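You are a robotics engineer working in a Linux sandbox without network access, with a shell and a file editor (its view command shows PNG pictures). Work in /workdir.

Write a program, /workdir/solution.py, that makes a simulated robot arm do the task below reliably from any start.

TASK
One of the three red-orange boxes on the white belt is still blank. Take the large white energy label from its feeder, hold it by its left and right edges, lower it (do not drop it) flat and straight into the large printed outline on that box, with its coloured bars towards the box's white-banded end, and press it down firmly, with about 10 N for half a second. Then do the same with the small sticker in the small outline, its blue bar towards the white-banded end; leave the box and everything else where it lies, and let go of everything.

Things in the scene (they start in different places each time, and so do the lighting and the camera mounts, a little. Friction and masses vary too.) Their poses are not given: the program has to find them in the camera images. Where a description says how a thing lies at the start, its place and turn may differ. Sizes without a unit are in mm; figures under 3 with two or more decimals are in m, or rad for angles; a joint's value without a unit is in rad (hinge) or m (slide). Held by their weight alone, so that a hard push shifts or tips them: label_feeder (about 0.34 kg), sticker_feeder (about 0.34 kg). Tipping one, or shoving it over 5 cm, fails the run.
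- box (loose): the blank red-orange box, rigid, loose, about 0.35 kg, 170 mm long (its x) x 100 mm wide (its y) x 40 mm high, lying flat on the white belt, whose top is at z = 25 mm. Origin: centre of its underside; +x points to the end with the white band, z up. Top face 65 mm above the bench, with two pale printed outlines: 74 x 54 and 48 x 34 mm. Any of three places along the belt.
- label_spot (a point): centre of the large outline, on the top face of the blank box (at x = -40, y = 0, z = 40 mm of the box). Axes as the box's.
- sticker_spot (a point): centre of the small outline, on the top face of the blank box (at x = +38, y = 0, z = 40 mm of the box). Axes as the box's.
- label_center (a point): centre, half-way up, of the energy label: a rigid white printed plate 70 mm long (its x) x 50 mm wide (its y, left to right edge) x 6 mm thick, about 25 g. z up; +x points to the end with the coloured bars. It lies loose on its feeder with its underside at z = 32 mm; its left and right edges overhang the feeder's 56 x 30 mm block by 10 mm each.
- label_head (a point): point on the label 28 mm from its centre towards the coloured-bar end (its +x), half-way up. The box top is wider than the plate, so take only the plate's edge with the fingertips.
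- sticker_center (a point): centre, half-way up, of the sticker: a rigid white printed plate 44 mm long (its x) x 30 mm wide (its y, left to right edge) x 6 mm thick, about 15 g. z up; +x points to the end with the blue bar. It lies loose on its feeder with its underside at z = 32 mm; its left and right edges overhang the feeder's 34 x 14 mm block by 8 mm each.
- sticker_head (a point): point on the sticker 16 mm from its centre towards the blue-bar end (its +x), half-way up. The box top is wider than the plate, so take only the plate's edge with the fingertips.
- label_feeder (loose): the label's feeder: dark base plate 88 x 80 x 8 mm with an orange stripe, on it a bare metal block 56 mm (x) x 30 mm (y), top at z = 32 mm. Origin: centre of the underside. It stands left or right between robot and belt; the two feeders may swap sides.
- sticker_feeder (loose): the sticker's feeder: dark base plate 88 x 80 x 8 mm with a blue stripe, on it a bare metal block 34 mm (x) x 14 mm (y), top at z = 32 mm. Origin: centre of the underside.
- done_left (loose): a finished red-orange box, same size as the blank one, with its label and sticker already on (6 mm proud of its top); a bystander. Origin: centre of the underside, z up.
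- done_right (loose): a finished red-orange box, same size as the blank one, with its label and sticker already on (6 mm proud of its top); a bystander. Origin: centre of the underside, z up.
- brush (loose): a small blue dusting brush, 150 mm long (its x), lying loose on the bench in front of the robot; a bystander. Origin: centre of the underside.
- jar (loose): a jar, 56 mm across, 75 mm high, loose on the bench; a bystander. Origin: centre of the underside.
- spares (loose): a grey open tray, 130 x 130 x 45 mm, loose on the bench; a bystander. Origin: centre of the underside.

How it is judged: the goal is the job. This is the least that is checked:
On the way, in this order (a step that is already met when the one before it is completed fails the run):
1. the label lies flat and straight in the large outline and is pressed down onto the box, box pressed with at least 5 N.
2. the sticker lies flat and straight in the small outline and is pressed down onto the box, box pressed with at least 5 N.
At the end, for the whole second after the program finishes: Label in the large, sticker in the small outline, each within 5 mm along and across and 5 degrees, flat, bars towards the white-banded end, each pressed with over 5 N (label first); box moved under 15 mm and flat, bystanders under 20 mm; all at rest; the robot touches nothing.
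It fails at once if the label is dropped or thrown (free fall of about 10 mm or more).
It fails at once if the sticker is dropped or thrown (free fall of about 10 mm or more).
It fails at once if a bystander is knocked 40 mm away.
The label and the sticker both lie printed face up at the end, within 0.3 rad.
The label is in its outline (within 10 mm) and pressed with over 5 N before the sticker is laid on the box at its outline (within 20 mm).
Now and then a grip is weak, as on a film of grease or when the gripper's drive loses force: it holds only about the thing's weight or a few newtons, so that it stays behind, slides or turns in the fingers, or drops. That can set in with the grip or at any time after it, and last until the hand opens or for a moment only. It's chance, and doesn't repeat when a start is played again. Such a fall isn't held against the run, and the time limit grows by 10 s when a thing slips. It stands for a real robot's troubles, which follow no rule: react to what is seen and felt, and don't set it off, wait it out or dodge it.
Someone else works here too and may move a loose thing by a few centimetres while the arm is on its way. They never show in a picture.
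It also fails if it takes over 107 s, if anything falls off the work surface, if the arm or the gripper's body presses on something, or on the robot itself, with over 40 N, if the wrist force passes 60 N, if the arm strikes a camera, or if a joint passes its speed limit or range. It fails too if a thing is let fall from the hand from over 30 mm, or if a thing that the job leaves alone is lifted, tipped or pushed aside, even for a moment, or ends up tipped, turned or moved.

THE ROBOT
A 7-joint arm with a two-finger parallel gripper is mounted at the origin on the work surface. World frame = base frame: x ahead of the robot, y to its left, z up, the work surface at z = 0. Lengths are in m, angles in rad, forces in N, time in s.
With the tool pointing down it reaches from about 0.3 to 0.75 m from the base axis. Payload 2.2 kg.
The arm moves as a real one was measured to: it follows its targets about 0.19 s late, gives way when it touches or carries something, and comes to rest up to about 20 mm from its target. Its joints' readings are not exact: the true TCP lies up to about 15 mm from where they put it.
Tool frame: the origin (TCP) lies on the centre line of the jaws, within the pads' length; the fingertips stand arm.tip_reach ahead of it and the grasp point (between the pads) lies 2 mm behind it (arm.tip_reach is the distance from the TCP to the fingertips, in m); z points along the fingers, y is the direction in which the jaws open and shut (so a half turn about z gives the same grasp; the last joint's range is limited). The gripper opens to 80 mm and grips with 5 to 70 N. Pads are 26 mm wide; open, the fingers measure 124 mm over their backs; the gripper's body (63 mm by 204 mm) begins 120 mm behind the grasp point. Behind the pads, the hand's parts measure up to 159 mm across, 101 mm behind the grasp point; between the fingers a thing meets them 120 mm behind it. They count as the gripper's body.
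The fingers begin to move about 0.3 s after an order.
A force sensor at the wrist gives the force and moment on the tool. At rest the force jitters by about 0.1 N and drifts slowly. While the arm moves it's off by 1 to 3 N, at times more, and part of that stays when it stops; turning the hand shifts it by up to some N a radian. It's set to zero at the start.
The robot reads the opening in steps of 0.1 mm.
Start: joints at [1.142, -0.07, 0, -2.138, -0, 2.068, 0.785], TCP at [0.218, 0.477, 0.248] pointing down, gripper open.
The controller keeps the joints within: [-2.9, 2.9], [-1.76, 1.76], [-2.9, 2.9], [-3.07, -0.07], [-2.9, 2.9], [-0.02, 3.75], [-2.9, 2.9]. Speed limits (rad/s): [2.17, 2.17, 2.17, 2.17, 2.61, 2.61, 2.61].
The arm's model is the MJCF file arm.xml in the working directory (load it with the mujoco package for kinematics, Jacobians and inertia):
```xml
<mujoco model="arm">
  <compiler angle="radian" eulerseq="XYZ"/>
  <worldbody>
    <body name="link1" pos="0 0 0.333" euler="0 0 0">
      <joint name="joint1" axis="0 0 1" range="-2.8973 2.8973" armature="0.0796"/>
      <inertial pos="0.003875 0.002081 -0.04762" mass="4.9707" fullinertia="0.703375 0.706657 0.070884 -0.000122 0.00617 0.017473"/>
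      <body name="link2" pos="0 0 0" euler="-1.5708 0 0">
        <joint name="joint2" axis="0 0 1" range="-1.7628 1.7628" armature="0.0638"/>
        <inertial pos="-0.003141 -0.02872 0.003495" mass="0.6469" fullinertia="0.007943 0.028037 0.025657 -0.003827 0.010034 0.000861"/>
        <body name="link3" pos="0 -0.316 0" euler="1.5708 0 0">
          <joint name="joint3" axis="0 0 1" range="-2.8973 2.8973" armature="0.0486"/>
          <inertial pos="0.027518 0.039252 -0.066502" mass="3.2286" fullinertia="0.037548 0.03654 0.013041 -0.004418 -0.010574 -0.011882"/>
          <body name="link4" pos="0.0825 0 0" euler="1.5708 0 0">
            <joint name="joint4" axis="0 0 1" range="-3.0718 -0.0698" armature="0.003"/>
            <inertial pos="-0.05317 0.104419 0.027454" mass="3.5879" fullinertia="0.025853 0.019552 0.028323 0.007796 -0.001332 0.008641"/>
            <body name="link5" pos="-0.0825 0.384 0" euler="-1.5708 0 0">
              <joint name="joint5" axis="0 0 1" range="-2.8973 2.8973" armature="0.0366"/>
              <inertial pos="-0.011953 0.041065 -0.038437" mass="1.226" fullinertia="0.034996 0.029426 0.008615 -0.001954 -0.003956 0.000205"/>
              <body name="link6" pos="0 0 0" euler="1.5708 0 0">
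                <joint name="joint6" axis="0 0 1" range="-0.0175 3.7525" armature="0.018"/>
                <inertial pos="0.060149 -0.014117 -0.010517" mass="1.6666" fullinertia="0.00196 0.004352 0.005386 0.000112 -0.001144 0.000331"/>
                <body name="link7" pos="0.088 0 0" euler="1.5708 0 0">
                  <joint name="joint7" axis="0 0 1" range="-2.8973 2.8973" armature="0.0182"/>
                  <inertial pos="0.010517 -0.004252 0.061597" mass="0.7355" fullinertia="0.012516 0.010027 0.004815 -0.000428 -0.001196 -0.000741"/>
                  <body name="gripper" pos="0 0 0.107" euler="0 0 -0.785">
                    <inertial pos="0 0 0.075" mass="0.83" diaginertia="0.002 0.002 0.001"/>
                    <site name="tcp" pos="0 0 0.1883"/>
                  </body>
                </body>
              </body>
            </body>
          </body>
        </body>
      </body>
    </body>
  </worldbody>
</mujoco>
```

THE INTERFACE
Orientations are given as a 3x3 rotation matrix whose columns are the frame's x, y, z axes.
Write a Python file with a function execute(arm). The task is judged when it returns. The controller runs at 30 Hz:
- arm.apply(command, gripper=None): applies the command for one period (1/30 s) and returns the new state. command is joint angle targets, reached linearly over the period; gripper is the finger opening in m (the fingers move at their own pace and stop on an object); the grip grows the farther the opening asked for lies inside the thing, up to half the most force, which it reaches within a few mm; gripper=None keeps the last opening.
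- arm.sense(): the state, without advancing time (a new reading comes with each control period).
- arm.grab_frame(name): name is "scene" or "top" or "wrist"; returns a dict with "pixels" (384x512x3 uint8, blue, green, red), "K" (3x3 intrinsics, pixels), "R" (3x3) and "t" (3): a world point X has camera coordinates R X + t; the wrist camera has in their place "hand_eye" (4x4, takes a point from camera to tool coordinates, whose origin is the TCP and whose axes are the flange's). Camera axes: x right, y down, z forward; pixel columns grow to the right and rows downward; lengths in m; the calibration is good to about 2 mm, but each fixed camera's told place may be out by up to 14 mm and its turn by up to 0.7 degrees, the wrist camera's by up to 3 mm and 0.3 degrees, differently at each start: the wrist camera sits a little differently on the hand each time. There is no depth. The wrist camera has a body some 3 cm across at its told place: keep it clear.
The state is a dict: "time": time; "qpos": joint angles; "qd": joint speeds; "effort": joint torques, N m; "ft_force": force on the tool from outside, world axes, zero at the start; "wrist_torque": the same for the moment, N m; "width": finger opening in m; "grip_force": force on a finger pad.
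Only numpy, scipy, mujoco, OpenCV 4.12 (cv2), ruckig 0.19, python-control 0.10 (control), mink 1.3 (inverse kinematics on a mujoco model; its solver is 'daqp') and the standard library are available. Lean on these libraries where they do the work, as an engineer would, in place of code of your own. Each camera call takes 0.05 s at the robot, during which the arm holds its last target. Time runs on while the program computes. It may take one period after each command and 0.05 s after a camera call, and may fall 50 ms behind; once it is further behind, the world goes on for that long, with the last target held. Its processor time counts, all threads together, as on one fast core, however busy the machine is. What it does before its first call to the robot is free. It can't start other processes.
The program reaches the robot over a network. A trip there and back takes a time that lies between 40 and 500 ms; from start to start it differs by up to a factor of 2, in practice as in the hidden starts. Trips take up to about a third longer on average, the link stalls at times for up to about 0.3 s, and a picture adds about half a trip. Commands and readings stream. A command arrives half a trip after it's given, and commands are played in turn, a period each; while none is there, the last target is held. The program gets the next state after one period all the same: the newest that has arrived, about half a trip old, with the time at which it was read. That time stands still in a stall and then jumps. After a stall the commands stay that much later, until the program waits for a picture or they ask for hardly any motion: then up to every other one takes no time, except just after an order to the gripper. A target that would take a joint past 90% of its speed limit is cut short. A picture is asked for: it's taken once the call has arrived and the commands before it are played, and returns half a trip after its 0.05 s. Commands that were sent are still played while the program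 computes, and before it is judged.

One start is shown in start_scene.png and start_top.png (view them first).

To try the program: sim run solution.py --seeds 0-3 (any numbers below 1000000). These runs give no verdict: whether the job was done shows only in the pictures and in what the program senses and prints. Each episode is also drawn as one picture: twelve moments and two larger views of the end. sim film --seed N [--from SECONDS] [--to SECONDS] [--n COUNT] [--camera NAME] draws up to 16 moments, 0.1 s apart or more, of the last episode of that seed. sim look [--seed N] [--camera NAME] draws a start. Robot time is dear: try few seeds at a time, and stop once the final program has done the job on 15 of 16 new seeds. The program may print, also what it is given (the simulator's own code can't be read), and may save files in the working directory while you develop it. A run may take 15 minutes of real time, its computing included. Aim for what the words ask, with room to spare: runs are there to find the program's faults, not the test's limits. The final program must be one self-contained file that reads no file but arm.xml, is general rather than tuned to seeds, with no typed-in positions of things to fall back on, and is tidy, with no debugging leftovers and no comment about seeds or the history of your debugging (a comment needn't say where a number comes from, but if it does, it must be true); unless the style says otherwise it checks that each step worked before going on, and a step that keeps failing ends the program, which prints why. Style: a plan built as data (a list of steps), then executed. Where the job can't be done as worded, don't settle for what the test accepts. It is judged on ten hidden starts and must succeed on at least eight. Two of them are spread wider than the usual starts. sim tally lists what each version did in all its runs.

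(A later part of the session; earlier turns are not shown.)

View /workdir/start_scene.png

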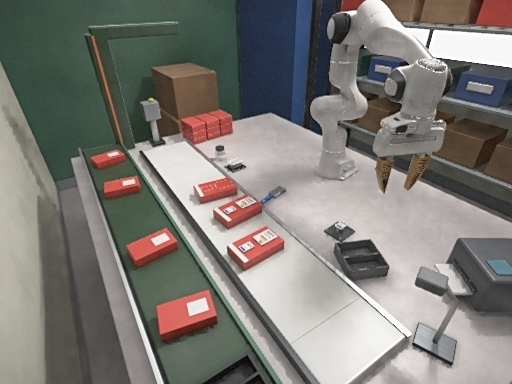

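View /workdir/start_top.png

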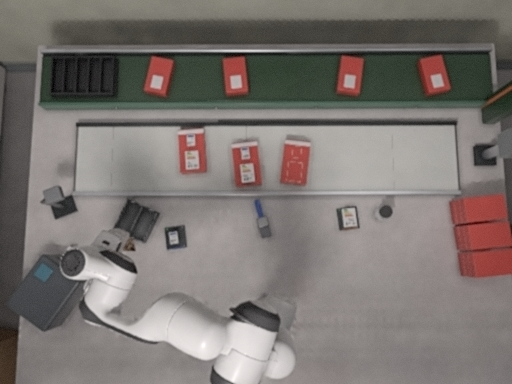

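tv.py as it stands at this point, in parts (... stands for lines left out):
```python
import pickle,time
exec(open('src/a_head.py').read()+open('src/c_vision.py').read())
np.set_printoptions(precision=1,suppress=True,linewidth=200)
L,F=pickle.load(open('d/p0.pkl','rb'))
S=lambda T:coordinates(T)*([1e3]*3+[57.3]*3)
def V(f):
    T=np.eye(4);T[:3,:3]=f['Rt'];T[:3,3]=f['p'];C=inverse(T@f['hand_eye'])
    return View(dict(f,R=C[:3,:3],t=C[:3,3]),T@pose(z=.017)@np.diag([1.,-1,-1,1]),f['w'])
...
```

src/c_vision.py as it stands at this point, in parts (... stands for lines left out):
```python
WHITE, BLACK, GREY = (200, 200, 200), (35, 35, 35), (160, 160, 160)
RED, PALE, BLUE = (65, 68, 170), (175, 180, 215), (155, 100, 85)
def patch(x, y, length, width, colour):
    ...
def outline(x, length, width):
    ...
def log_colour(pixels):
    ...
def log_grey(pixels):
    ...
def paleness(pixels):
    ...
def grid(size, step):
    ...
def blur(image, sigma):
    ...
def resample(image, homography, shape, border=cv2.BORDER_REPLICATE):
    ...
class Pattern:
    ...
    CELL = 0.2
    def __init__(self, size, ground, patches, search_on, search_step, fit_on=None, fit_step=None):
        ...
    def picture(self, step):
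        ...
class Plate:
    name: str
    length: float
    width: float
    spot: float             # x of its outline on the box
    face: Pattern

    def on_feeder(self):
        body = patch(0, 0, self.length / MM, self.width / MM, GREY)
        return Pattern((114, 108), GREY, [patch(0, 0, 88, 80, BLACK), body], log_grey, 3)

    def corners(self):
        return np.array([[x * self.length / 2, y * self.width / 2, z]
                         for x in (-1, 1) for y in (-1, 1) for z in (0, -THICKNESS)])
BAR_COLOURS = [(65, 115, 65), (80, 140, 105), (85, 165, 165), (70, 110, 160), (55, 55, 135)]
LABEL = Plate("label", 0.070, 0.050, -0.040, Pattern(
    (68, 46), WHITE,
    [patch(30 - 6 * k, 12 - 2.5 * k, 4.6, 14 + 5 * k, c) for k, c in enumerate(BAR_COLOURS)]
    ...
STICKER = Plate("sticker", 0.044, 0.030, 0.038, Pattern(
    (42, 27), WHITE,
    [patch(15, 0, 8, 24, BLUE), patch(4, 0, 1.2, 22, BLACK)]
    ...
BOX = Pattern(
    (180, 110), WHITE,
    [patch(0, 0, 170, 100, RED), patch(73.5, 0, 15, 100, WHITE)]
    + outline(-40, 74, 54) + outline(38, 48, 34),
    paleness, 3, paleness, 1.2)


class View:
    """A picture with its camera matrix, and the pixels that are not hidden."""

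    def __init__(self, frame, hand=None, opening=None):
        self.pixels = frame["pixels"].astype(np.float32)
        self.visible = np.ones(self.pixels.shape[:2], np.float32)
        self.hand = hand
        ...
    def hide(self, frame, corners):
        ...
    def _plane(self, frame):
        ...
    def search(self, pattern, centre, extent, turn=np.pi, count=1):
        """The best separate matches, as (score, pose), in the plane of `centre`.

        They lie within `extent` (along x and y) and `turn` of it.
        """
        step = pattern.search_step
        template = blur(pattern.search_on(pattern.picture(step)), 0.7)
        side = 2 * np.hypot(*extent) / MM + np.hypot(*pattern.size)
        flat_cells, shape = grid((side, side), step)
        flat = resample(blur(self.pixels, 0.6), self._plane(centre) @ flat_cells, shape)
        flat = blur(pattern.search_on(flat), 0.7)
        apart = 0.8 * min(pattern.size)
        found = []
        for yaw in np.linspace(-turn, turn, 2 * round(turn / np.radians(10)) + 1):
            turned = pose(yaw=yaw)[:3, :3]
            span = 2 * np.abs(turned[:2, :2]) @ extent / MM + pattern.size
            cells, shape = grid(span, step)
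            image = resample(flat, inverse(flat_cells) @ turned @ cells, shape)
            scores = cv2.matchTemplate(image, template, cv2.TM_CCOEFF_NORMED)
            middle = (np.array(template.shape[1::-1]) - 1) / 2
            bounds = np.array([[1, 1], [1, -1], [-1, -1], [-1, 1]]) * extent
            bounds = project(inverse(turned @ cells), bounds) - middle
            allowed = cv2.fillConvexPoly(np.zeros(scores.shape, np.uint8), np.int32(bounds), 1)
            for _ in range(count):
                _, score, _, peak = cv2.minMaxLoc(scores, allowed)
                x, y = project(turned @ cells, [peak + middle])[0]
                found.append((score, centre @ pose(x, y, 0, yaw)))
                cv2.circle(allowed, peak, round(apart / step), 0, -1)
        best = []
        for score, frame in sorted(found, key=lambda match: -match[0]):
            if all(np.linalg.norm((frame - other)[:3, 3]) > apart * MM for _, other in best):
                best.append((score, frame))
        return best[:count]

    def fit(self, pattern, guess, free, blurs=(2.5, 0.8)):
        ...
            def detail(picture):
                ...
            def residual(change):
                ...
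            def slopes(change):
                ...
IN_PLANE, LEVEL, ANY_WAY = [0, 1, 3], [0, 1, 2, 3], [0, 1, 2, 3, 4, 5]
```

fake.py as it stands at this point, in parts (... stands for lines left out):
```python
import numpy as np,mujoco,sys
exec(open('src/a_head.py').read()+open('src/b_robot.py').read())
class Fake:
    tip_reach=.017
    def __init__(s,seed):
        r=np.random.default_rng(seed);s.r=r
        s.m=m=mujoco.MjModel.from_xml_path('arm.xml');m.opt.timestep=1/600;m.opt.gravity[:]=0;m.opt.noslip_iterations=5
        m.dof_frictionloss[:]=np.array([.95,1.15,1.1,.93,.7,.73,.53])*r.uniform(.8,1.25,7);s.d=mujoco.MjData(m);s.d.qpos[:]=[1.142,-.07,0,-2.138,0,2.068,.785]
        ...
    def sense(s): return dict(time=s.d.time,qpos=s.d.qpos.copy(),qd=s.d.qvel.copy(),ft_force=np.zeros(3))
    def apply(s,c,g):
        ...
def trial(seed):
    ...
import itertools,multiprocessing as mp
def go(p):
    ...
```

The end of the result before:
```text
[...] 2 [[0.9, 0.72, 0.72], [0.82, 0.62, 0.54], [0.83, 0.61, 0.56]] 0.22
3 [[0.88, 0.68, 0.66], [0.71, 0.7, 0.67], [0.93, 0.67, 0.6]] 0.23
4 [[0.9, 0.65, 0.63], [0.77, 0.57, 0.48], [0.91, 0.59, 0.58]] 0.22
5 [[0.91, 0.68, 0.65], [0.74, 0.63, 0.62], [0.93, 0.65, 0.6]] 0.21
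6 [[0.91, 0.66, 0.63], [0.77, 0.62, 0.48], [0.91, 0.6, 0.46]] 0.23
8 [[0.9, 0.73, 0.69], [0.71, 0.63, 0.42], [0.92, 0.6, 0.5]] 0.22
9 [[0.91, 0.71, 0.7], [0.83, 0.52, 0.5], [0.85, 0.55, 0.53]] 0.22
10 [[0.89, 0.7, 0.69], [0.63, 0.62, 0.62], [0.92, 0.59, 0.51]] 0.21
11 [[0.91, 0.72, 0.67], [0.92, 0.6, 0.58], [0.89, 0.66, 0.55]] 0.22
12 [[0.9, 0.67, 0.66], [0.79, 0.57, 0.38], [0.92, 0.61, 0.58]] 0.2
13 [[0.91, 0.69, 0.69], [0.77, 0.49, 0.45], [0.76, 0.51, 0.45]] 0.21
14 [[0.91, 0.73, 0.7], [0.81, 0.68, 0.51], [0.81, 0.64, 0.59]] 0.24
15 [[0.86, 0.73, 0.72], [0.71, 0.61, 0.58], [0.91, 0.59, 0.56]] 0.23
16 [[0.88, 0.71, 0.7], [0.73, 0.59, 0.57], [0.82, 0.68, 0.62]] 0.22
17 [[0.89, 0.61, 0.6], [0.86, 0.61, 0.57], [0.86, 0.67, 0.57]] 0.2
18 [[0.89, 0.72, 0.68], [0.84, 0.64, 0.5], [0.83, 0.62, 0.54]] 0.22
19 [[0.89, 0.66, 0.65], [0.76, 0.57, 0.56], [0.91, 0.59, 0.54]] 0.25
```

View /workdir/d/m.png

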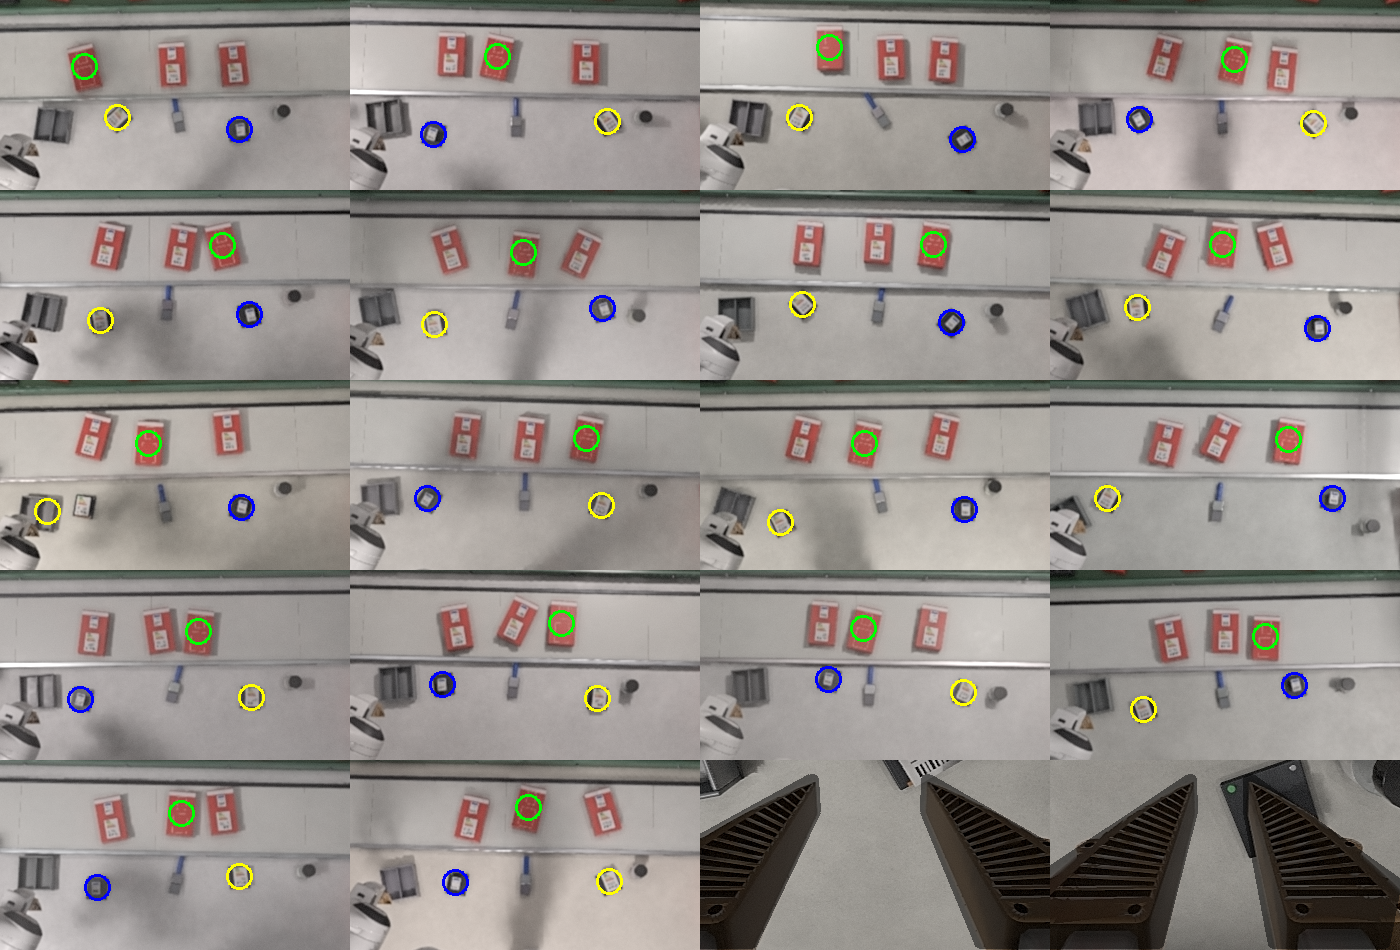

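```bash
cd /workdir; python - <<'E'
s=open('src/c_vision.py').read()
s=s.replace('''    def on_feeder(self):
        body = patch(0, 0, self.length''','''    def on_feeder(self, parallax):
        """The loaded feeder from afar, the plate seeming `parallax` mm to one side."""
        body = patch(0, parallax, self.length''')
open('src/c_vision.py','w').write(s)
s=open('src/b_robot.py').read()
s+='''    def stay(self, push):
        """Make the present pose the target and lean on what is below with `push`."""
        yaw = self.target[3]
        self.target = coordinates(self.hand())
        self.target[3] = yaw + wrap(self.target[3] - yaw)
        self.path.extend([self._joint_reference()] * self.path.maxlen)
        self.push = push

    def descend(self, goal, speed=0.014):
        """Move slowly towards `goal`. Returns True if the hand met something and rests on it."""
        heights = deque(maxlen=5)
        sags = deque(maxlen=2 * self.LAG)

        def blocked():
            heights.append(self.hand()[2, 3])
            sags.append(self.sag.copy())
            halted = len(sags) > self.LAG + 4 and np.ptp(heights) < 0.5 * MM
            return self.load() > (2.5 if halted else 7.0)

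        self.tare()
        if not self.move(goal, speed, blocked):
            return False
        self.sag = sags[0]
        self.stay(push=3.0)
        self.wait(0.3)
        return True

    def press(self, force, seconds):
        """Bear down with `force` for `seconds`, then ease off. Returns the mean force, or 0."""
        floor = self.hand()[2, 3] - THICKNESS
        for self.push in np.linspace(self.push, force, 10):
            self.tick()
        self.wait(self.LAG * DT)
        loads, since, achieved = [], self.state["time"], 0.0
        for _ in range(round(4 / DT)):
            self.push = np.clip(self.push + 2 * DT * (force - self.load()), 1, 2 * force)
            self.tick()
            loads.append(self.load())
            if abs(self.load() - force) > 0.15 * force:
                loads, since = [], self.state["time"]
            if self.state["time"] - since >= seconds:
                achieved = np.mean(loads)
            if achieved or self.hand()[2, 3] < floor:
                break
        for self.push in np.linspace(self.push, 0.5, 10):
            self.tick()
        return achieved

    def rise(self, height, speed=0.2):
        """Go straight up to `height`, unless the hand is there already."""
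        if self.push:
            self.stay(push=0.0)
        if self.target[2] < height:
            self.move(pose(*self.target[:2], height, *self.target[3:]), speed)

    def fingers(self, opening):
        """Order an opening and wait until the fingers have stopped."""
        self.opening = opening
        self.wait(0.5)
        width, since = self.state["width"], self.state["time"]
        for _ in range(round(2.5 / DT)):
            self.tick()
            if abs(self.state["width"] - width) > 0.3 * MM:
                width, since = self.state["width"], self.state["time"]
            if abs(width - opening) < 1.5 * MM or self.state["time"] - since > 0.4:
                break

    def look(self, camera="wrist"):
        frame = self.arm.grab_frame(camera)
        self.state = self.arm.sense()
        if camera != "wrist":
            return View(frame)
        hand = self.hand()
        to_camera = inverse(hand @ inverse(self.tcp_to_hand) @ frame["hand_eye"])
        return View(dict(frame, R=to_camera[:3, :3], t=to_camera[:3, 3]), hand,
                    self.state["width"])

'''
open('src/b_robot.py','w').write(s)
E
cat > src/d_steps.py <<'E'

# ------------------------------------------------------------------------------------- steps

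TRAVEL_Z = 0.105            # fingertip height that clears the boxes and the jar
HOVER = 0.012
BITE = 0.0038               # how far the fingertips reach down a plate's edge
SQUEEZE = 0.010
PRESS_FORCE, PRESS_TIME = 10.0, 0.55
GOOD_FIT = 0.75


class Job:
    """The robot and what is known of the scene."""

    def __init__(self, arm):
        self.robot = Robot(arm)
        self.box = None
        self.box_measured = False
        self.finished_boxes = []
        self.places = {}        # plate: where to look for it, likeliest first
        self.depth_error = {}   # plate: its felt height less the height the camera gave
        self.placed = {}        # plate: its pose on the box
        self.lying = None       # the current plate in the world ...
        self.held = None        # ... and in the hand
        self.pressed = False

    def spot(self, plate):
        """Where the plate's top face belongs."""
        return self.box @ pose(plate.spot, 0, THICKNESS)

    def on_finished_box(self, plate, frame):
        return frame[2, 3] > BOX_TOP_Z - 0.015 and any(
            mismatch(box, frame)[0] < abs(plate.spot) + 0.035
            and mismatch(box, frame)[0] < mismatch(self.box, frame)[0]
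            for box in self.finished_boxes)


def viewpoint(frame, yaw=0.0):
    """A hand pose that shows `frame` clear of the fingers."""
    x, y, z = frame[:3, 3]
    return pose(x, y, max(TRAVEL_Z, z + 0.04), yaw) @ pose(x=-0.025)


def grasp_pose(job, plate):
    """The hand square to the lying plate, fingertips level with its top."""
    frame = job.lying if tilt(job.lying) > np.radians(5) else pose(*coordinates(job.lying)[:4])
    frame = pose(z=job.depth_error.get(plate, 0.0)) @ frame
    if abs(Robot.wrist_angle(frame)) > Robot.WRIST_RANGE - 0.05:
        return frame @ pose(yaw=np.pi)
    return frame


def measure(view, pattern, guess):
    """The pattern's pose near `guess`, or None if it is not there."""
    score, frame = view.fit(pattern, guess, LEVEL)
    if score > 0.4:
        score, frame = view.fit(pattern, frame, ANY_WAY)
    return frame if score > GOOD_FIT else None


def detect(view, pattern, centre, extent, turn=np.pi, accept=lambda frame: True):
    """Search round `centre` and measure the best acceptable match; None if there is none."""
    for _, guess in view.search(pattern, centre, (extent, extent), turn, count=3):
        frame = measure(view, pattern, guess)
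        if frame is not None and accept(frame):
            return frame
    return None


def track(view, pattern, guess):
    """Measure a thing that should be at or near `guess`."""
    frame = measure(view, pattern, guess)
    return frame if frame is not None else detect(view, pattern, guess, 0.025, turn=0.5)


def gripping(job, plate):
    return job.robot.state["width"] > plate.width - 0.003


def check_hold(job, plate):
    """If the plate has left the fingers, go back to looking for it below the hand."""
    if not gripping(job, plate):
        job.places[plate] = [pose(*job.robot.hand()[:2, 3], PLATE_ON_FEEDER_Z)]
        raise StepFailed("it slipped out of the fingers", find)


def look_while_holding(job, plate):
    """Take a picture, measure the plate in the hand and mask it out."""
    view = job.robot.look()
    check_hold(job, plate)
    frame = track(view, plate.face, view.hand @ job.held)
    if frame is not None:
        job.held = inverse(view.hand) @ frame
    view.hide(view.hand @ job.held, plate.corners())
    return view


def hide_placed(job, view):
    for plate, frame in job.placed.items():
        view.hide(job.box @ frame, plate.corners())


def follow_box(job, view):
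    """Update the box's place from a close view. Returns False if it is not where it was."""
    hide_placed(job, view)
    score, box = view.fit(BOX, job.box, IN_PLANE)
    if score > GOOD_FIT:
        job.box = box
    return score > GOOD_FIT


def survey(job, _):
    """Find the boxes and the feeders roughly, in the arm's reach, with the top camera."""
    view = job.robot.look("top")
    boxes = view.search(BOX, pose(0.62, 0, BOX_TOP_Z), (0.16, 0.55), np.pi / 2, count=3)
    if boxes[0][0] < 0.6:
        raise StepFailed("no blank box on the belt")
    job.box, *job.finished_boxes = (frame for _, frame in boxes)
    bench = pose(0.34, 0, PLATE_ON_FEEDER_Z / 2)
    for plate in (LABEL, STICKER):
        matches = [match for parallax in (-6, 0, 6) for match in view.search(
            plate.on_feeder(parallax), bench, (0.18, 0.55), np.pi / 2, count=3)]
        job.places[plate] = [pose(*frame[:2, 3], PLATE_ON_FEEDER_Z)
                             for _, frame in separate(matches, 0.08)[:3]]


def find(job, plate):
    """Find the plate with the wrist camera, on its feeder or wherever it has fallen."""
    robot = job.robot
    robot.rise(TRAVEL_Z)
    robot.opening = OPEN
    for place in job.places[plate]:
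        robot.move(viewpoint(place))
        robot.settle(tolerance=10 * MM)
        if robot.state["width"] < OPEN - 0.01:
            robot.fingers(OPEN)
        view = robot.look()
        for height, extent in ((PLATE_ON_FEEDER_Z, 0.07), (0.02, 0.13), (BOX_TOP_Z + 0.01, 0.11)):
            job.lying = detect(view, plate.face, pose(*place[:2, 3], height), extent,
                               accept=lambda frame: not job.on_finished_box(plate, frame))
            if job.lying is not None:
                job.places[plate] = [job.lying]
                return
    first = job.places[plate][0]
    job.places[plate] = [pose(x, y) @ first for x, y in ((-0.06, 0), (0.02, 0.09), (0.02, -0.09))]
    raise StepFailed("it is not to be seen face up")


def line_up(job, plate):
    """Hover squarely over the plate, until a picture from there agrees."""
    robot = job.robot
    for _ in range(3):
        robot.move(grasp_pose(job, plate) @ pose(z=HOVER))
        robot.settle(tolerance=2 * MM)
        if robot.opening < OPEN:
            robot.fingers(OPEN)
        expected, job.lying = job.lying, track(robot.look(), plate.face, job.lying)
        if job.lying is None:
            raise StepFailed("it is no longer there", find)
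        distance, turn = mismatch(expected, job.lying)
        if distance < 3 * MM and turn < np.radians(3):
            return
    raise StepFailed("it does not keep still", find)


def gauge(job, plate):
    """Feel the plate's height once: the camera's mount is too uncertain for a 6 mm edge."""
    if plate in job.depth_error:
        return
    robot, top = job.robot, grasp_pose(job, plate)
    robot.fingers(0.003)
    if not robot.descend(top @ pose(z=-0.016)):
        raise StepFailed("felt nothing where it should be", find)
    error = robot.hand()[2, 3] - top[2, 3]
    robot.rise(top[2, 3] + HOVER)
    if abs(error) > 7 * MM:
        raise StepFailed("touched something else", find)
    job.depth_error[plate] = error
    line_up(job, plate)


def grasp(job, plate):
    """Take the plate by its edges, leaving its underside proud of the fingertips."""
    robot = job.robot
    if robot.descend(grasp_pose(job, plate) @ pose(z=-BITE), speed=0.02):
        raise StepFailed("the fingers met something beside it", find)
    robot.settle(tolerance=0.7 * MM)
    job.held = inverse(robot.hand()) @ job.lying
    job.pressed = False
    robot.fingers(plate.width - SQUEEZE)
    if abs(robot.state["width"] - plate.width) > 3 * MM or robot.state["grip_force"] < 5:
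        robot.fingers(OPEN)
        raise StepFailed("no firm grip on its edges", line_up)


def lift(job, plate):
    robot = job.robot
    robot.rise(TRAVEL_Z, speed=0.1)
    robot.wait(0.3)
    check_hold(job, plate)


def carry(job, plate):
    """Bring the plate to where the camera sees the box, and measure the box."""
    robot = job.robot
    lost_at = []

    def note_loss():
        if not gripping(job, plate):
            lost_at.append(pose(*robot.hand()[:2, 3], PLATE_ON_FEEDER_Z))

    robot.rise(TRAVEL_Z)
    robot.move(viewpoint(job.box) @ pose(x=-0.055, z=0.005), speed=0.3, until=note_loss)
    robot.settle(tolerance=10 * MM)
    if lost_at and not gripping(job, plate):
        job.places[plate] = lost_at[:1]
        raise StepFailed("it fell on the way", find)
    view = look_while_holding(job, plate)
    box = detect(view, BOX, pose(*job.box[:3, 3]), 0.07)
    if box is None:
        raise StepFailed("the blank box is not to be seen")
    job.box = box


def aim(job, plate):
    """Hover the plate over its outline, until a picture from there agrees."""
    robot = job.robot
    robot.rise(job.spot(plate)[2, 3] + HOVER)
    for _ in range(4):
        robot.move(pose(z=HOVER) @ job.spot(plate) @ inverse(job.held), speed=0.15)
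        robot.settle()
        view = look_while_holding(job, plate)
        if not follow_box(job, view):
            raise StepFailed("the box has moved", carry)
        distance, turn = mismatch(job.spot(plate), view.hand @ job.held)
        if distance < 2.5 * MM and turn < np.radians(2):
            return
    raise StepFailed("it does not come to rest over the outline", carry)


def lower(job, plate):
    """Lower the plate until it rests on the box, and check that it is in the outline."""
    robot = job.robot
    landed = robot.descend(pose(z=-0.014) @ job.spot(plate) @ inverse(job.held))
    view = look_while_holding(job, plate)
    if not landed or not follow_box(job, view):
        raise StepFailed("the box is not where it was", carry)
    distance, turn = mismatch(job.spot(plate), view.hand @ job.held)
    if distance > 2.5 * MM or turn > np.radians(2.5):
        raise StepFailed(f"it landed {distance / MM:.1f} mm, {np.degrees(turn):.1f} deg off", aim)


def press(job, plate):
    """Press through the grip. That counts only if the fingertips stayed clear of the box."""
    robot = job.robot
    force = robot.press(PRESS_FORCE, PRESS_TIME)
    view = robot.look()
    frame = track(view, plate.face, view.hand @ job.held)
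    if force and frame is not None:
        bite = (inverse(view.hand) @ frame)[2, 3] + job.depth_error[plate]
        job.pressed = bite < THICKNESS - 1.2 * MM
        if job.pressed:
            print(f"{plate.name}: pressed with {force:.1f} N")


def release(job, plate):
    robot = job.robot
    robot.fingers(plate.width + 0.02)
    if robot.state["width"] < plate.width + 0.005:
        raise StepFailed("the fingers do not open")
    robot.opening = OPEN
    robot.rise(job.spot(plate)[2, 3] + HOVER)


def inspect(job, plate):
    """Check that the released plate lies in its outline; if not, it is picked up again."""
    robot = job.robot
    robot.settle(tolerance=5 * MM)
    view = robot.look()
    job.placed.pop(plate, None)
    job.places[plate] = [job.spot(plate)]
    job.lying = track(view, plate.face, job.spot(plate))
    if job.lying is None:
        raise StepFailed("it is not in its outline", find)
    view.hide(job.lying, plate.corners())
    follow_box(job, view)
    distance, turn = mismatch(job.spot(plate), job.lying)
    finding = f"lies {distance / MM:.1f} mm, {np.degrees(turn):.1f} deg off its outline's centre"
    if distance > 3.5 * MM or turn > np.radians(3.5):
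        raise StepFailed(f"it {finding}", line_up)
    job.placed[plate] = inverse(job.box) @ job.lying
    print(f"{plate.name}: {finding}")


def press_on_top(job, plate):
    """If the grip could not carry the press, press the plate with the closed fingertips."""
    if job.pressed:
        return
    robot, top = job.robot, grasp_pose(job, plate)
    robot.move(top @ pose(z=HOVER))
    robot.fingers(0.003)
    force = robot.descend(top @ pose(z=-0.014)) and robot.press(PRESS_FORCE, PRESS_TIME)
    robot.rise(top[2, 3] + HOVER)
    robot.fingers(OPEN)
    inspect(job, plate)
    if not force:
        raise StepFailed("the pressing force was not reached")
    job.pressed = True
    print(f"{plate.name}: pressed on top with {force:.1f} N")


def withdraw(job, _):
    robot = job.robot
    robot.rise(TRAVEL_Z + 0.04)
    robot.settle(tolerance=10 * MM)
    if robot.hand()[2, 3] < TRAVEL_Z:
        raise StepFailed("the hand is not clear of the box")


# -------------------------------------------------------------------------------------- plan

MAX_FAILURES = 3


@dataclass(frozen=True)
class Step:
    action: Callable
    plate: Plate = None

    def __str__(self):
        return self.action.__name__ + (f" {self.plate.name}" if self.plate else "")


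def build_plan():
    actions = (find, line_up, gauge, grasp, lift, carry, aim, lower, press, release, inspect,
               press_on_top)
    return [Step(survey),
            *(Step(action, plate) for plate in (LABEL, STICKER) for action in actions),
            Step(withdraw)]


def run_plan(plan, job):
    """Run the steps in order, going back where a failed one says. Returns True when done."""
    failures = Counter()
    index = 0
    while index < len(plan):
        step = plan[index]
        try:
            step.action(job, step.plate)
            index += 1
        except StepFailed as failure:
            failures[step] += 1
            print(f"{step} failed: {failure}")
            if failures[step] == MAX_FAILURES:
                print(f"Giving up: {step} failed {MAX_FAILURES} times.")
                return False
            index = plan.index(Step(failure.resume or step.action, step.plate))
    return True


def execute(arm):
    job = Job(arm)
    if run_plan(build_plan(), job):
        print("Done: label and sticker are on the box.")
    else:
        job.robot.rise(TRAVEL_Z)
E
python - <<'E'
s=open('src/c_vision.py').read()
a=s.index("        best = []\n"); b=s.index("    def fit(")
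s=s[:a]+"        return separate(found, apart * MM)[:count]\n\n"+s[b:]
s=s.replace('''class View:''','''def separate(matches, distance):
    """Sort (score, pose) matches, best first, leaving out those near a better one."""
    kept = []
    for score, frame in sorted(matches, key=lambda match: -match[0]):
        if all(np.linalg.norm((frame - other)[:3, 3]) > distance for _, other in kept):
            kept.append((score, frame))
    return kept


class View:''')
s=s.replace('''            for _ in range(count):
''','''            for _ in range(count):
                if not allowed.any():
                    break
''')
open('src/c_vision.py','w').write(s)
E
cat > src/z_dev.txt <<'E'

import pickle,time as _t,os
np.set_printoptions(precision=1,suppress=True,linewidth=220)
_S=lambda T:None if T is None else coordinates(T)*([1e3]*3+[57.3]*3)
_LOG=[];_FR=[];_TAG=[''];_SC=[];_TXT=[]
_tick=Robot.tick
def tick(s):
    _tick(s);_LOG.append(dict(s.state,x=s.target.copy(),h=coordinates(s.hand()),sag=s.sag.copy(),push=s.push,load=s.load(),tag=_TAG[0]))
Robot.tick=tick
_vi=View.__init__
def vi(s,f,hand=None,opening=None):
    _FR.append((f,hand,opening,_TAG[0]));_vi(s,f,hand,opening)
View.__init__=vi
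_fit=View.fit
def fit(s,p,g,free,*a):
    r=_fit(s,p,g,free,*a)
    if free!=LEVEL:_SC.append(('B' if p is BOX else 'P')+'%.2f'%r[0])
    return r
View.fit=fit
def _w(f):
    def g(job,p):
        _TAG[0]=f.__name__+' '+(p.name if p else '')
        try: return f(job,p)
        finally:
            r=job.robot;n=f.__name__
            x=('lying',_S(job.lying)) if n in('find','line_up','inspect') else ('de',job.depth_error.get(p,0)*1e3) if n=='gauge' else ('held',_S(job.held),'box',_S(job.box)) if n in('carry','aim','lower','press','grasp') else ()
            _TXT.append(' '.join(map(str,('%5.1f %-9s'%(r.state['time'],n),_S(r.hand()),'w%.1f g%.0f'%(r.state['width']*1e3,r.state['grip_force']),*x,*_SC))));_SC.clear()
    g.__name__=f.__name__;return g
for _n in {s.action.__name__ for s in build_plan()}: globals()[_n]=_w(globals()[_n])
_ex=execute
def execute(arm):
    try:_ex(arm)
    finally:
        k='%05d'%(abs(_FR[0][0]['t'][0])*1e8%1e5);print('log',k);pickle.dump((_LOG,_FR),open(f'd/r{k}.pkl','wb'));open(f'd/r{k}.txt','w').write('\n'.join(_TXT)+'\n')
E
cat > mk.sh <<'E'
cat src/*.py > solution.py; cat solution.py src/z_dev.txt > dev.py
E
cat > show.py <<'E'
import sys,pickle,numpy as np,matplotlib; matplotlib.use('Agg'); import matplotlib.pyplot as P,cv2
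L,F=pickle.load(open(f'd/r{sys.argv[1]}.pkl','rb'))
A=lambda k:np.array([l[k] for l in L]); t=A('time')
f,a=P.subplots(5,1,figsize=(20,14),sharex=True)
a[0].plot(t,A('h')[:,2]*1e3);a[0].plot(t,A('x')[:,2]*1e3);a[0].set_ylim(0,120)
a[1].plot(t[8:],(A('h')[8:,:3]-A('x')[:-8,:3])*1e3);a[1].set_ylim(-6,6)
a[2].plot(t,A('ft_force'));a[2].plot(t,A('push'),'k');a[3].plot(t,A('width')*1e3);a[3].plot(t,A('grip_force'));a[4].plot(t,A('sag'))
g=A('tag')
for i in np.flatnonzero(g[1:]!=g[:-1]): a[0].text(t[i],5,g[i+1],rotation=90);[b.axvline(t[i],c='k',lw=.3) for b in a]
[b.grid() for b in a]
if len(sys.argv)>2:a[0].set_xlim(float(sys.argv[2]),float(sys.argv[3]))
P.tight_layout();P.savefig('d/p.png',dpi=85)
I=[cv2.putText(f[0]['pixels'][30:330,100:412].copy(),f[3],(3,15),0,.55,(0,255,255),1) for f in F[1:]]
I+=[I[0]*0]*(-len(I)%6);cv2.imwrite('d/m.png',np.vstack([np.hstack(I[i:i+6]) for i in range(0,len(I),6)]))
E
sh mk.sh; sim run dev.py --seeds 0; cat d/r*.txt
```

```text
seed 0: ran (36.99 s, 1.72 s of it while the program computed)
  peaks (forces smoothed over 0.04 s; joint_speed as a share of its limit): {'wrist_N': 5.69, 'joint_speed': 0.38}
  printed:
    grasp label failed: no firm grip on its edges
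    grasp label failed: no firm grip on its edges
    line_up label failed: it is no longer there
    find label failed: it is not to be seen face up
    grasp label failed: no firm grip on its edges
    Giving up: grasp label failed 3 times.
    log 50742
seed 0 drawn, picture: /workdir/pics/film_3_0.png
1 run
  0.2 survey    [218.  476.9 226.8  65.4  -0.4   0.2] w80.5 g0
  3.3 find      [335.6 266.4 104.8  -0.1  -0.    0.1] w79.9 g0 lying [357.3 269.5  44.2  32.6   0.5   0.2] P0.97
  5.3 line_up   [357.3 269.2  56.3  32.5  -0.    0. ] w79.9 g0 lying [357.4 268.5  43.9  32.5   0.7   0.2] P0.96
 11.3 line_up   [357.9 268.6  54.1  32.6   0.   -0. ] w79.9 g0 lying [358.4 269.6  44.3  32.7   0.2  -0.1] P0.96
 11.3 gauge     [357.9 268.6  54.1  32.6   0.   -0. ] w79.9 g0 de -1.7043286273561373
 16.1 grasp     [358.4 269.6  38.4  32.7  -0.    0. ] w79.2 g0 held [ 0.2  0.2  6.1  0.1  0.1 -0.3] box [ 599.5 -177.3   65.    10.     0.     0. ]
 17.7 line_up   [357.8 269.1  54.5  32.7  -0.    0. ] w79.9 g0 lying [359.2 269.1  44.7  32.6   1.6  -1. ] P0.96
 17.7 gauge     [357.8 269.1  54.5  32.7  -0.    0. ] w79.9 g0 de -1.7043286273561373
 21.3 grasp     [358.4 268.5  37.2  32.6  -0.1   0.2] w79.3 g0 held [-0.  -0.4  5.9 -0.1  0.8 -1.7] box [ 599.5 -177.3   65.    10.     0.     0. ]
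 22.6 line_up   [358.8 268.9  54.5  32.6   0.   -0. ] w79.9 g0 lying None
 25.8 find      [332.  268.8 104.8   0.1  -0.1   0.1] w79.9 g0 lying None
 28.2 find      [270.3 269.4 105.1   0.1  -0.1   0. ] w79.9 g0 lying [313.3 342.2  14.1  22.1   1.2   0.3] P0.97
 30.4 line_up   [313.5 343.6  23.2  22.6   0.   -0. ] w79.9 g0 lying [312.1 341.7  13.2  22.    1.4  -0.8] P0.96
 30.4 gauge     [313.5 343.6  23.2  22.6   0.   -0. ] w79.9 g0 de -1.7043286273561373
 34.4 grasp     [313.  343.    9.5  22.1   0.2  -0.2] w78.9 g1 held [-0.3 -0.4  6.  -0.2  1.  -1.3] box [ 599.5 -177.3   65.    10.     0.     0. ]
```

```bash
cd /workdir; python show.py 50742
```

View /workdir/d/p.png

View /workdir/d/m.png

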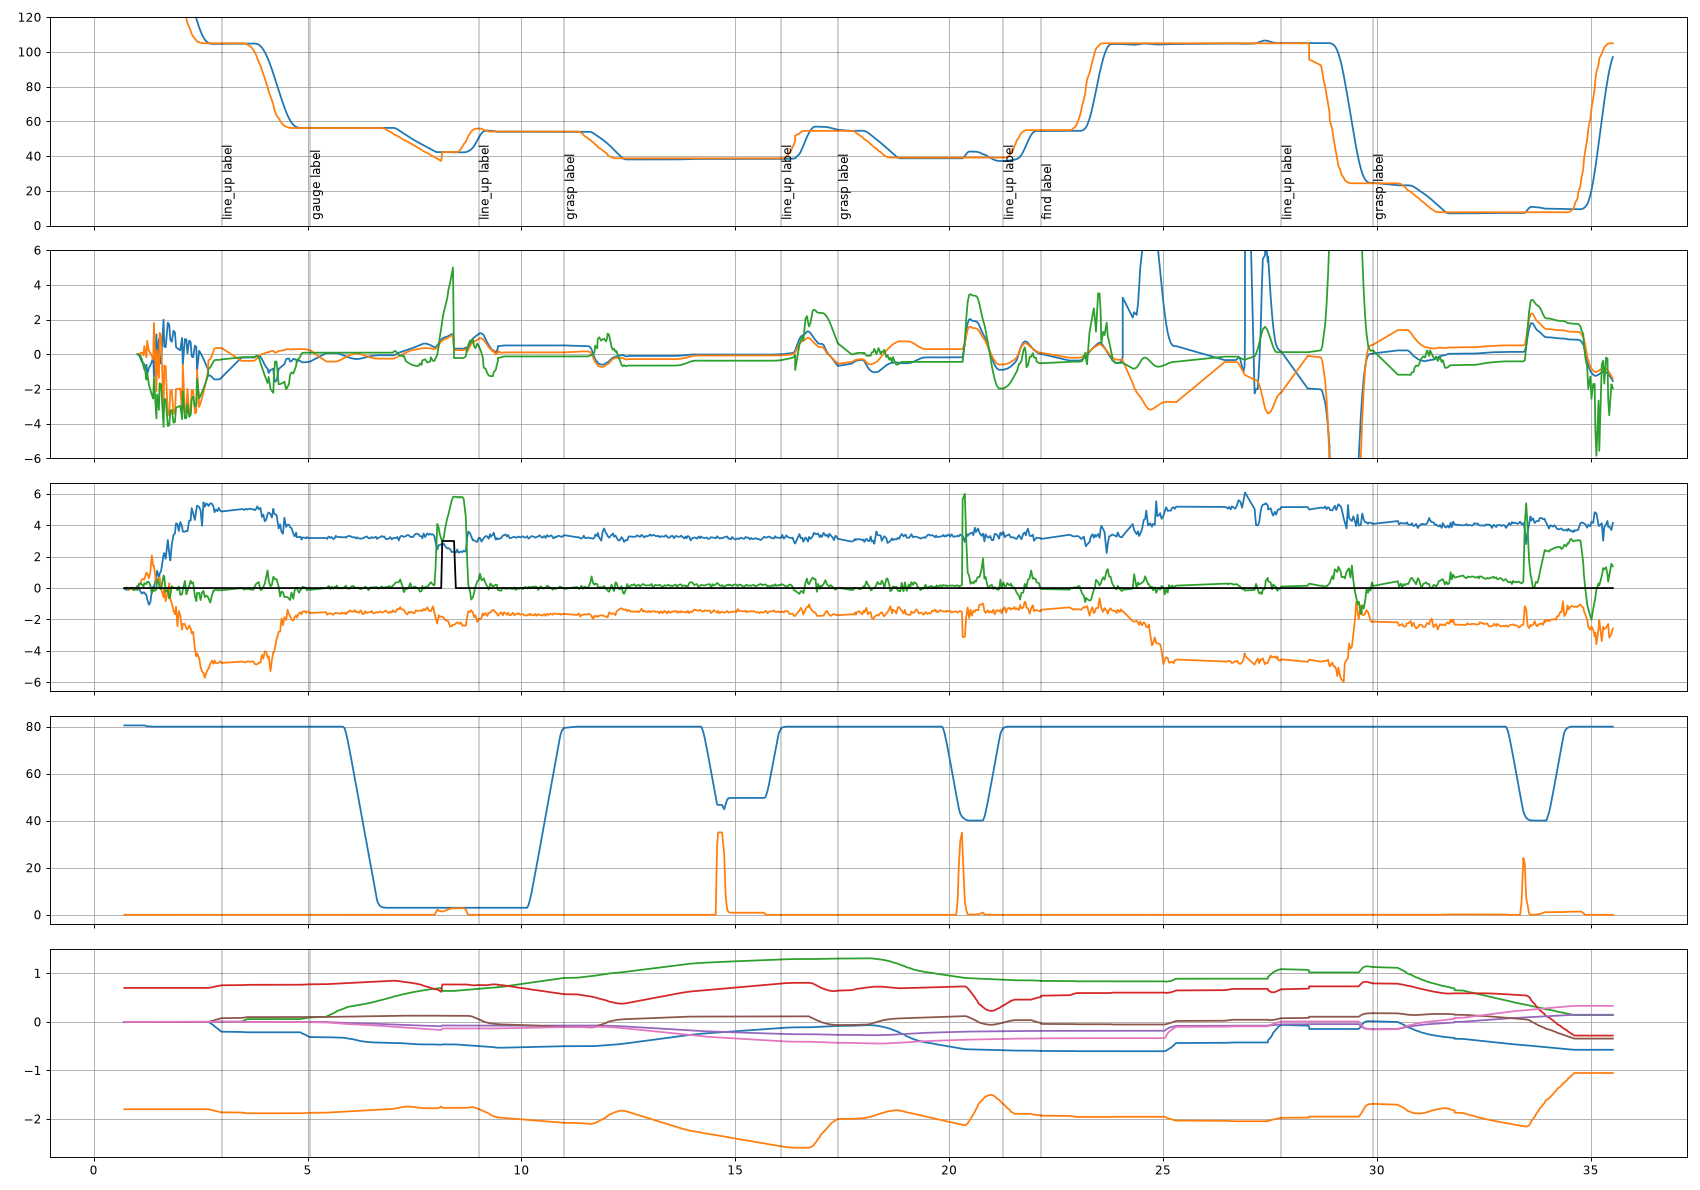

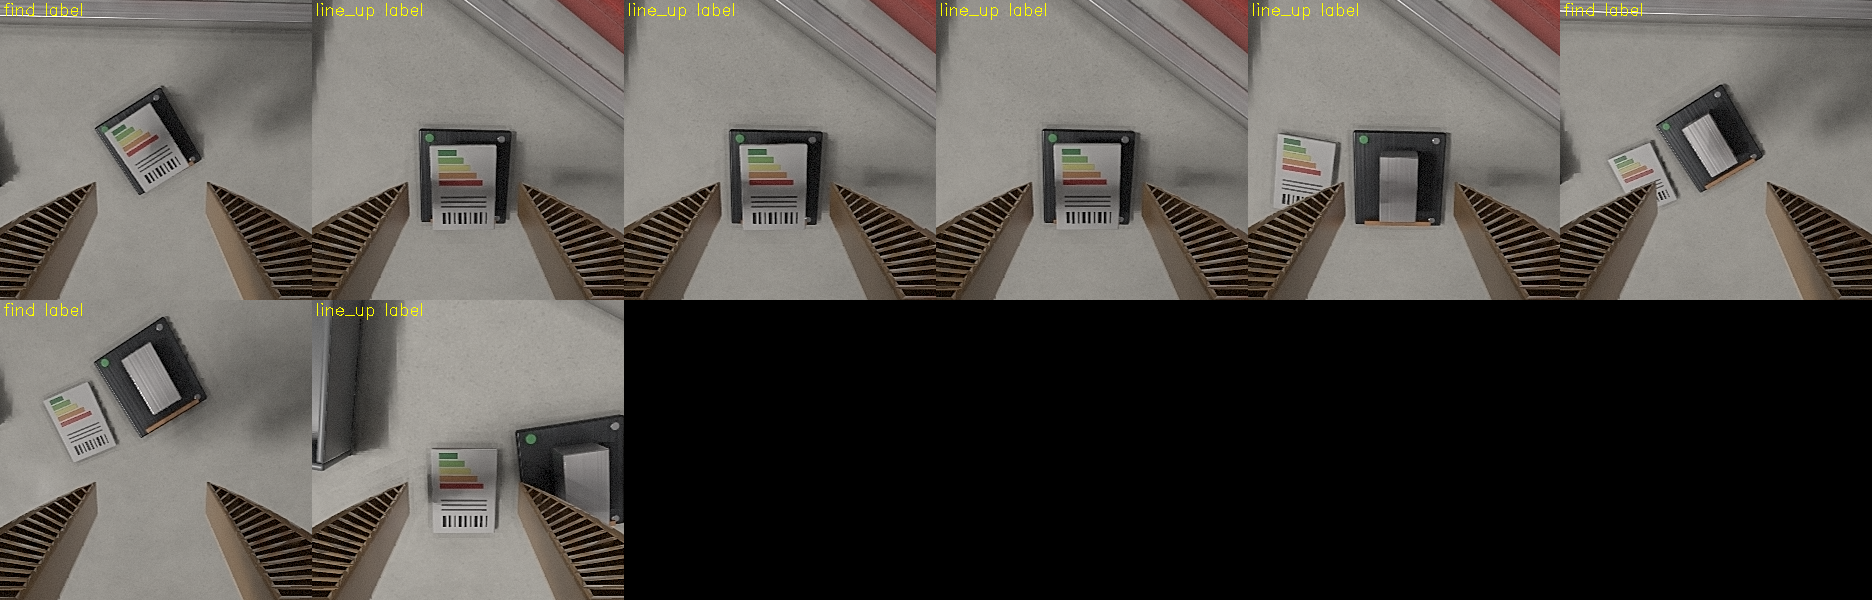

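```bash
cd /workdir; python -c "
import pickle
L,F=pickle.load(open('d/r50742.pkl','rb'))
for l in L:
    t=l['time']
    if 14.45<t<15 or 20.1<t<20.55 or 33.3<t<33.6 or 7.9<t<8.5: print('%.2f w%.1f g%.1f fz%.1f z%.2f'%(t,l['width']*1e3,l['grip_force'],l['ft_force'][2],l['h'][2]*1e3))"
```

```text
7.93 w3.0 g0.0 fz0.2 z43.33
7.97 w3.0 g0.0 fz0.2 z42.87
7.99 w3.0 g0.7 fz1.3 z42.55
8.03 w3.0 g2.2 fz4.1 z42.29
8.07 w3.0 g1.7 fz3.8 z42.33
8.09 w3.0 g1.7 fz3.4 z42.37
8.12 w3.0 g1.4 fz3.1 z42.40
8.15 w3.0 g1.4 fz3.0 z42.41
8.18 w3.0 g1.5 fz3.2 z42.39
8.22 w3.0 g1.8 fz3.9 z42.33
8.27 w3.0 g2.2 fz4.5 z42.28
8.29 w3.0 g2.3 fz4.7 z42.26
8.33 w3.0 g2.4 fz5.2 z42.24
8.37 w3.0 g2.7 fz5.5 z42.20
8.40 w3.0 g2.8 fz5.8 z42.18
8.43 w3.0 g2.7 fz5.8 z42.18
8.47 w3.0 g2.8 fz5.8 z42.18
14.47 w57.7 g0.0 fz0.3 z38.38
14.50 w54.3 g0.0 fz0.2 z38.38
14.54 w50.2 g0.0 fz0.2 z38.38
14.57 w46.9 g29.4 fz0.3 z38.38
14.60 w46.7 g35.0 fz0.3 z38.38
14.63 w46.7 g35.0 fz0.2 z38.38
14.68 w46.7 g35.0 fz0.1 z38.38
14.69 w46.7 g35.0 fz0.2 z38.38
14.74 w44.8 g25.4 fz0.1 z38.38
14.78 w46.9 g8.0 fz0.2 z38.38
14.81 w48.9 g2.4 fz0.2 z38.38
14.84 w49.5 g1.2 fz0.2 z38.38
14.85 w49.5 g1.1 fz0.2 z38.38
14.90 w49.7 g0.9 fz0.2 z38.38
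14.93 w49.7 g0.9 fz0.1 z38.38
14.97 w49.7 g0.9 fz0.2 z38.38
20.12 w55.1 g0.0 fz0.1 z38.75
20.17 w51.0 g0.0 fz0.2 z38.75
20.20 w47.7 g6.5 fz0.2 z38.75
20.23 w45.4 g20.3 fz0.1 z38.75
20.26 w43.0 g31.1 fz0.1 z38.75
20.30 w41.7 g34.9 fz0.2 z38.75
20.32 w41.3 g26.6 fz5.7 z38.76
20.37 w40.7 g5.8 fz6.0 z39.99
20.40 w40.3 g2.1 fz3.1 z41.25
20.43 w40.2 g0.1 fz1.0 z42.18
20.47 w40.0 g0.1 fz0.8 z42.60
20.50 w40.0 g0.1 fz0.3 z42.65
20.53 w40.0 g0.1 fz0.4 z42.59
33.32 w54.3 g0.0 fz0.4 z7.26
33.35 w51.0 g0.0 fz0.3 z7.26
33.38 w47.7 g5.7 fz0.3 z7.27
33.42 w43.9 g24.1 fz0.4 z7.27
33.46 w42.2 g21.8 fz4.1 z7.32
33.49 w41.2 g7.0 fz5.4 z8.07
33.52 w40.7 g4.2 fz3.8 z9.16
33.56 w40.3 g0.5 fz1.8 z10.12
33.59 w40.2 g0.0 fz0.9 z10.68
```

```bash
cd /workdir; python - <<'E'
s=open('src/d_steps.py').read()
def R(a,b):
    global s
    assert s.count(a)==1,(a,s.count(a)); s=s.replace(a,b)
R("SQUEEZE = 0.010\n","SQUEEZE = 0.0035            # squeezed harder, the soft fingertips ride up over the edge\nCLEARANCE = 0.020           # opening beyond a plate's width, going round it\n")
R('''    return job.robot.state["width"] > plate.width - 0.003
''','''    state = job.robot.state
    return state["grip_force"] > 0.3 or state["width"] > plate.width - SQUEEZE + 0.5 * MM
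''')
R('''        if robot.opening < OPEN:
            robot.fingers(OPEN)
''','''        robot.fingers(plate.width + CLEARANCE)
''')
R('''    robot = job.robot
    for _ in range(3):
''','''    robot = job.robot
    robot.opening = plate.width + CLEARANCE
    for _ in range(3):
''')
R('''        if robot.state["width"] < OPEN - 0.01:
            robot.fingers(OPEN)
''','''        robot.fingers(OPEN)
''')
R('''    if abs(robot.state["width"] - plate.width) > 3 * MM or robot.state["grip_force"] < 5:
        robot.fingers(OPEN)
''','''    robot.wait(0.3)
    if robot.state["width"] > plate.width + 2 * MM or robot.state["grip_force"] < 3:
        robot.fingers(plate.width + CLEARANCE)
''')
R("robot.fingers(plate.width + 0.02)","robot.fingers(plate.width + CLEARANCE)")
R('''    robot.opening = OPEN
    robot.rise(job.spot''','''    robot.rise(job.spot''')
R('''    robot.fingers(OPEN)
    inspect''','''    robot.fingers(plate.width + CLEARANCE)
    inspect''')
a=s.index("def viewpoint");b=s.index("def grasp_pose")
s=s[:a]+s[b:]
R("robot.move(viewpoint(place))","robot.move(pose(place[0, 3] - 0.05, place[1, 3], TRAVEL_Z + 0.01))")
R("robot.move(viewpoint(job.box) @ pose(x=-0.055, z=0.005), speed","robot.move(pose(job.box[0, 3] - 0.08, job.box[1, 3], TRAVEL_Z), speed")
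open('src/d_steps.py','w').write(s)
s=open('src/b_robot.py').read()
a=s.index("        self.opening = opening\n");b=s.index("    def look")
s=s[:a]+'''        self.opening = opening
        width, deadline = self.state["width"], self.state["time"] + 1.3
        while abs(self.state["width"] - opening) > 3 * MM and self.state["time"] < deadline:
            self.tick()
            if abs(self.state["width"] - opening) < abs(width - opening) - 0.5 * MM:
                width, deadline = self.state["width"], self.state["time"] + 0.4

'''+s[b:]
R("wait until the fingers have stopped","wait until the fingers are nearly there or have stopped")
open('src/b_robot.py','w').write(s)
E
cat > run.sh <<'E'
sh mk.sh; sim run ${2:-dev.py} --seeds $1 > d/out.txt; while IFS= read -r l; do echo "$l"; case "$l" in "    log "*) [ -z "$Q" ] && cat d/r${l##* }.txt;; esac; done < d/out.txt
E
sh run.sh 0
```

```text
seed 0: ran (55.12 s, 1.93 s of it while the program computed)
  peaks (forces smoothed over 0.04 s; joint_speed as a share of its limit): {'wrist_N': 9.79, 'joint_speed': 0.51}
  printed:
    label: pressed with 9.3 N
    label: lies 1.2 mm, 0.2 deg off its outline's centre
    sticker: pressed with 9.6 N
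    sticker: lies 1.6 mm, 0.1 deg off its outline's centre
    Done: label and sticker are on the box.
    log 50742
  0.2 survey    [218.  476.9 226.8  65.4  -0.4   0.2] w80.5 g0
  3.3 find      [310.7 266.7 115.2  -0.1  -0.    0.1] w79.9 g0 lying [357.4 269.5  45.   32.6   1.    0.9] P0.97
  5.4 line_up   [357.4 269.2  57.2  32.5   0.   -0. ] w69.9 g0 lying [358.  268.7  45.4  32.5   1.2  -0.5] P0.96
 10.4 line_up   [358.7 269.   54.9  32.6   0.   -0.1] w69.9 g0 lying [358.8 269.7  45.2  32.7   1.1  -1.4] P0.96
 10.4 gauge     [358.7 269.   54.9  32.6   0.   -0.1] w69.9 g0 de -3.2437078547280924
 12.8 grasp     [358.8 269.5  38.   32.6  -0.    0. ] w47.2 g27 held [ 0.   0.2  7.1  0.1  0.1 -1.8] box [ 599.5 -177.3   65.    10.     0.     0. ]
 14.2 lift      [358.7 269.4 103.6  32.6   0.1  -0.2] w47.2 g27
 17.2 carry     [ 519.3 -176.8  104.2    0.3   -0.    -0. ] w47.2 g27 held [-0.2 -0.8  6.6 -0.   0.1 -1.3] box [ 598.2 -185.4   72.9   11.2   -1.    -1.5] P0.96 B0.99
 18.8 aim       [ 558.1 -192.3   82.9   11.4   -1.2   -0.2] w47.2 g27 held [-0.6 -0.8  5.6 -0.2  0.5 -0.4] box [ 598.3 -184.8   72.9   11.2   -1.    -1.5] P0.95 B0.98
 20.7 lower     [ 560.3 -192.5   72.7   11.4   -1.4   -1. ] w47.2 g27 held [-0.3 -0.8  6.2 -0.1  0.7  0.4] box [ 598.  -184.5   72.9   11.2   -1.    -1.5] P0.95 B0.98
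 22.7 press     [ 560.3 -192.5   72.8   11.4   -1.4   -1. ] w47.2 g27 held [-0.3 -0.8  6.2 -0.1  0.7  0.4] box [ 598.  -184.5   72.9   11.2   -1.    -1.5] P0.95
 24.1 release   [ 561.7 -193.1   79.5   11.3   -1.5   -1.2] w69.9 g0
 25.0 inspect   [ 561.2 -193.2   91.5   11.3   -1.5   -0.9] w69.9 g0 lying [ 559.4 -193.4   76.4   11.4   -1.3    1.2] P0.96 B0.98
 25.0 press_on_top [ 561.2 -193.2   91.5   11.3   -1.5   -0.9] w69.9 g0
 28.7 find      [ 290.5 -371.9  116.     0.1   -0.    -0.1] w79.9 g0 lying [ 338.9 -386.2   44.4   22.2   -2.     4.4] P0.95
 31.3 line_up   [ 338.9 -386.    56.3   22.4    0.    -0. ] w50.0 g0 lying [ 339.  -386.    44.9   22.    -0.3    0.6] P0.95
 35.7 line_up   [ 339.4 -386.6   55.    21.9   -0.    -0.1] w50.0 g0 lying [ 339.7 -386.8   44.8   22.1   -1.8   -0.1] P0.96
 35.7 gauge     [ 339.4 -386.6   55.    21.9   -0.    -0.1] w50.0 g0 de -2.0666833034574186
 38.2 grasp     [ 339.7 -386.7   38.4   22.     0.1    0. ] w27.2 g28 held [-0.1 -0.1  6.4  0.2 -1.8  0.6] box [ 598.4 -184.6   72.9   11.2   -1.    -1.5]
 39.6 lift      [ 339.9 -386.8  104.4   22.    -0.2   -0.2] w27.2 g28
 41.6 carry     [ 518.1 -183.6  105.1    0.4   -0.    -0.1] w27.2 g28 held [ 0.3 -0.5  7.6  0.7 -1.9 -1.3] box [ 597.4 -185.    72.2   10.8   -2.6   -4.4] P0.94 B0.83
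 46.0 aim       [ 635.5 -175.1   85.8   11.    -1.6   -3.6] w27.2 g28 held [ 0.  -0.6  6.9  0.3 -0.6 -0.7] box [ 598.6 -182.5   72.2   11.7   -2.6   -4.4] P0.95 B0.93 P0.94 B0.94
 47.9 lower     [ 636.1 -174.7   74.2   11.5   -1.9   -3.7] w27.2 g28 held [ 0.2 -0.6  7.3  0.3 -1.1 -0.3] box [ 598.6 -182.5   72.2   11.8   -2.6   -4.4] P0.95 B0.94
 50.2 press     [ 636.1 -174.7   74.2   11.5   -1.9   -3.7] w27.2 g28 held [ 0.2 -0.6  7.3  0.3 -1.1 -0.3] box [ 598.6 -182.5   72.2   11.8   -2.6   -4.4] P0.94
 51.7 release   [ 637.3 -175.1   86.9   11.5   -2.    -4. ] w50.0 g0
 52.3 inspect   [ 635.9 -174.9   92.7   11.5   -1.9   -3.7] w50.0 g0 lying [ 636.5 -175.4   81.2   11.2    1.4   -2.1] P0.92 B0.90
 52.3 press_on_top [ 635.9 -174.9   92.7   11.5   -1.9   -3.7] w50.0 g0
 53.6 withdraw  [ 635.7 -175.5  145.5   11.4   -2.    -3.7] w50.0 g0
seed 0 drawn, picture: /workdir/pics/film_4_0.png
1 run
```

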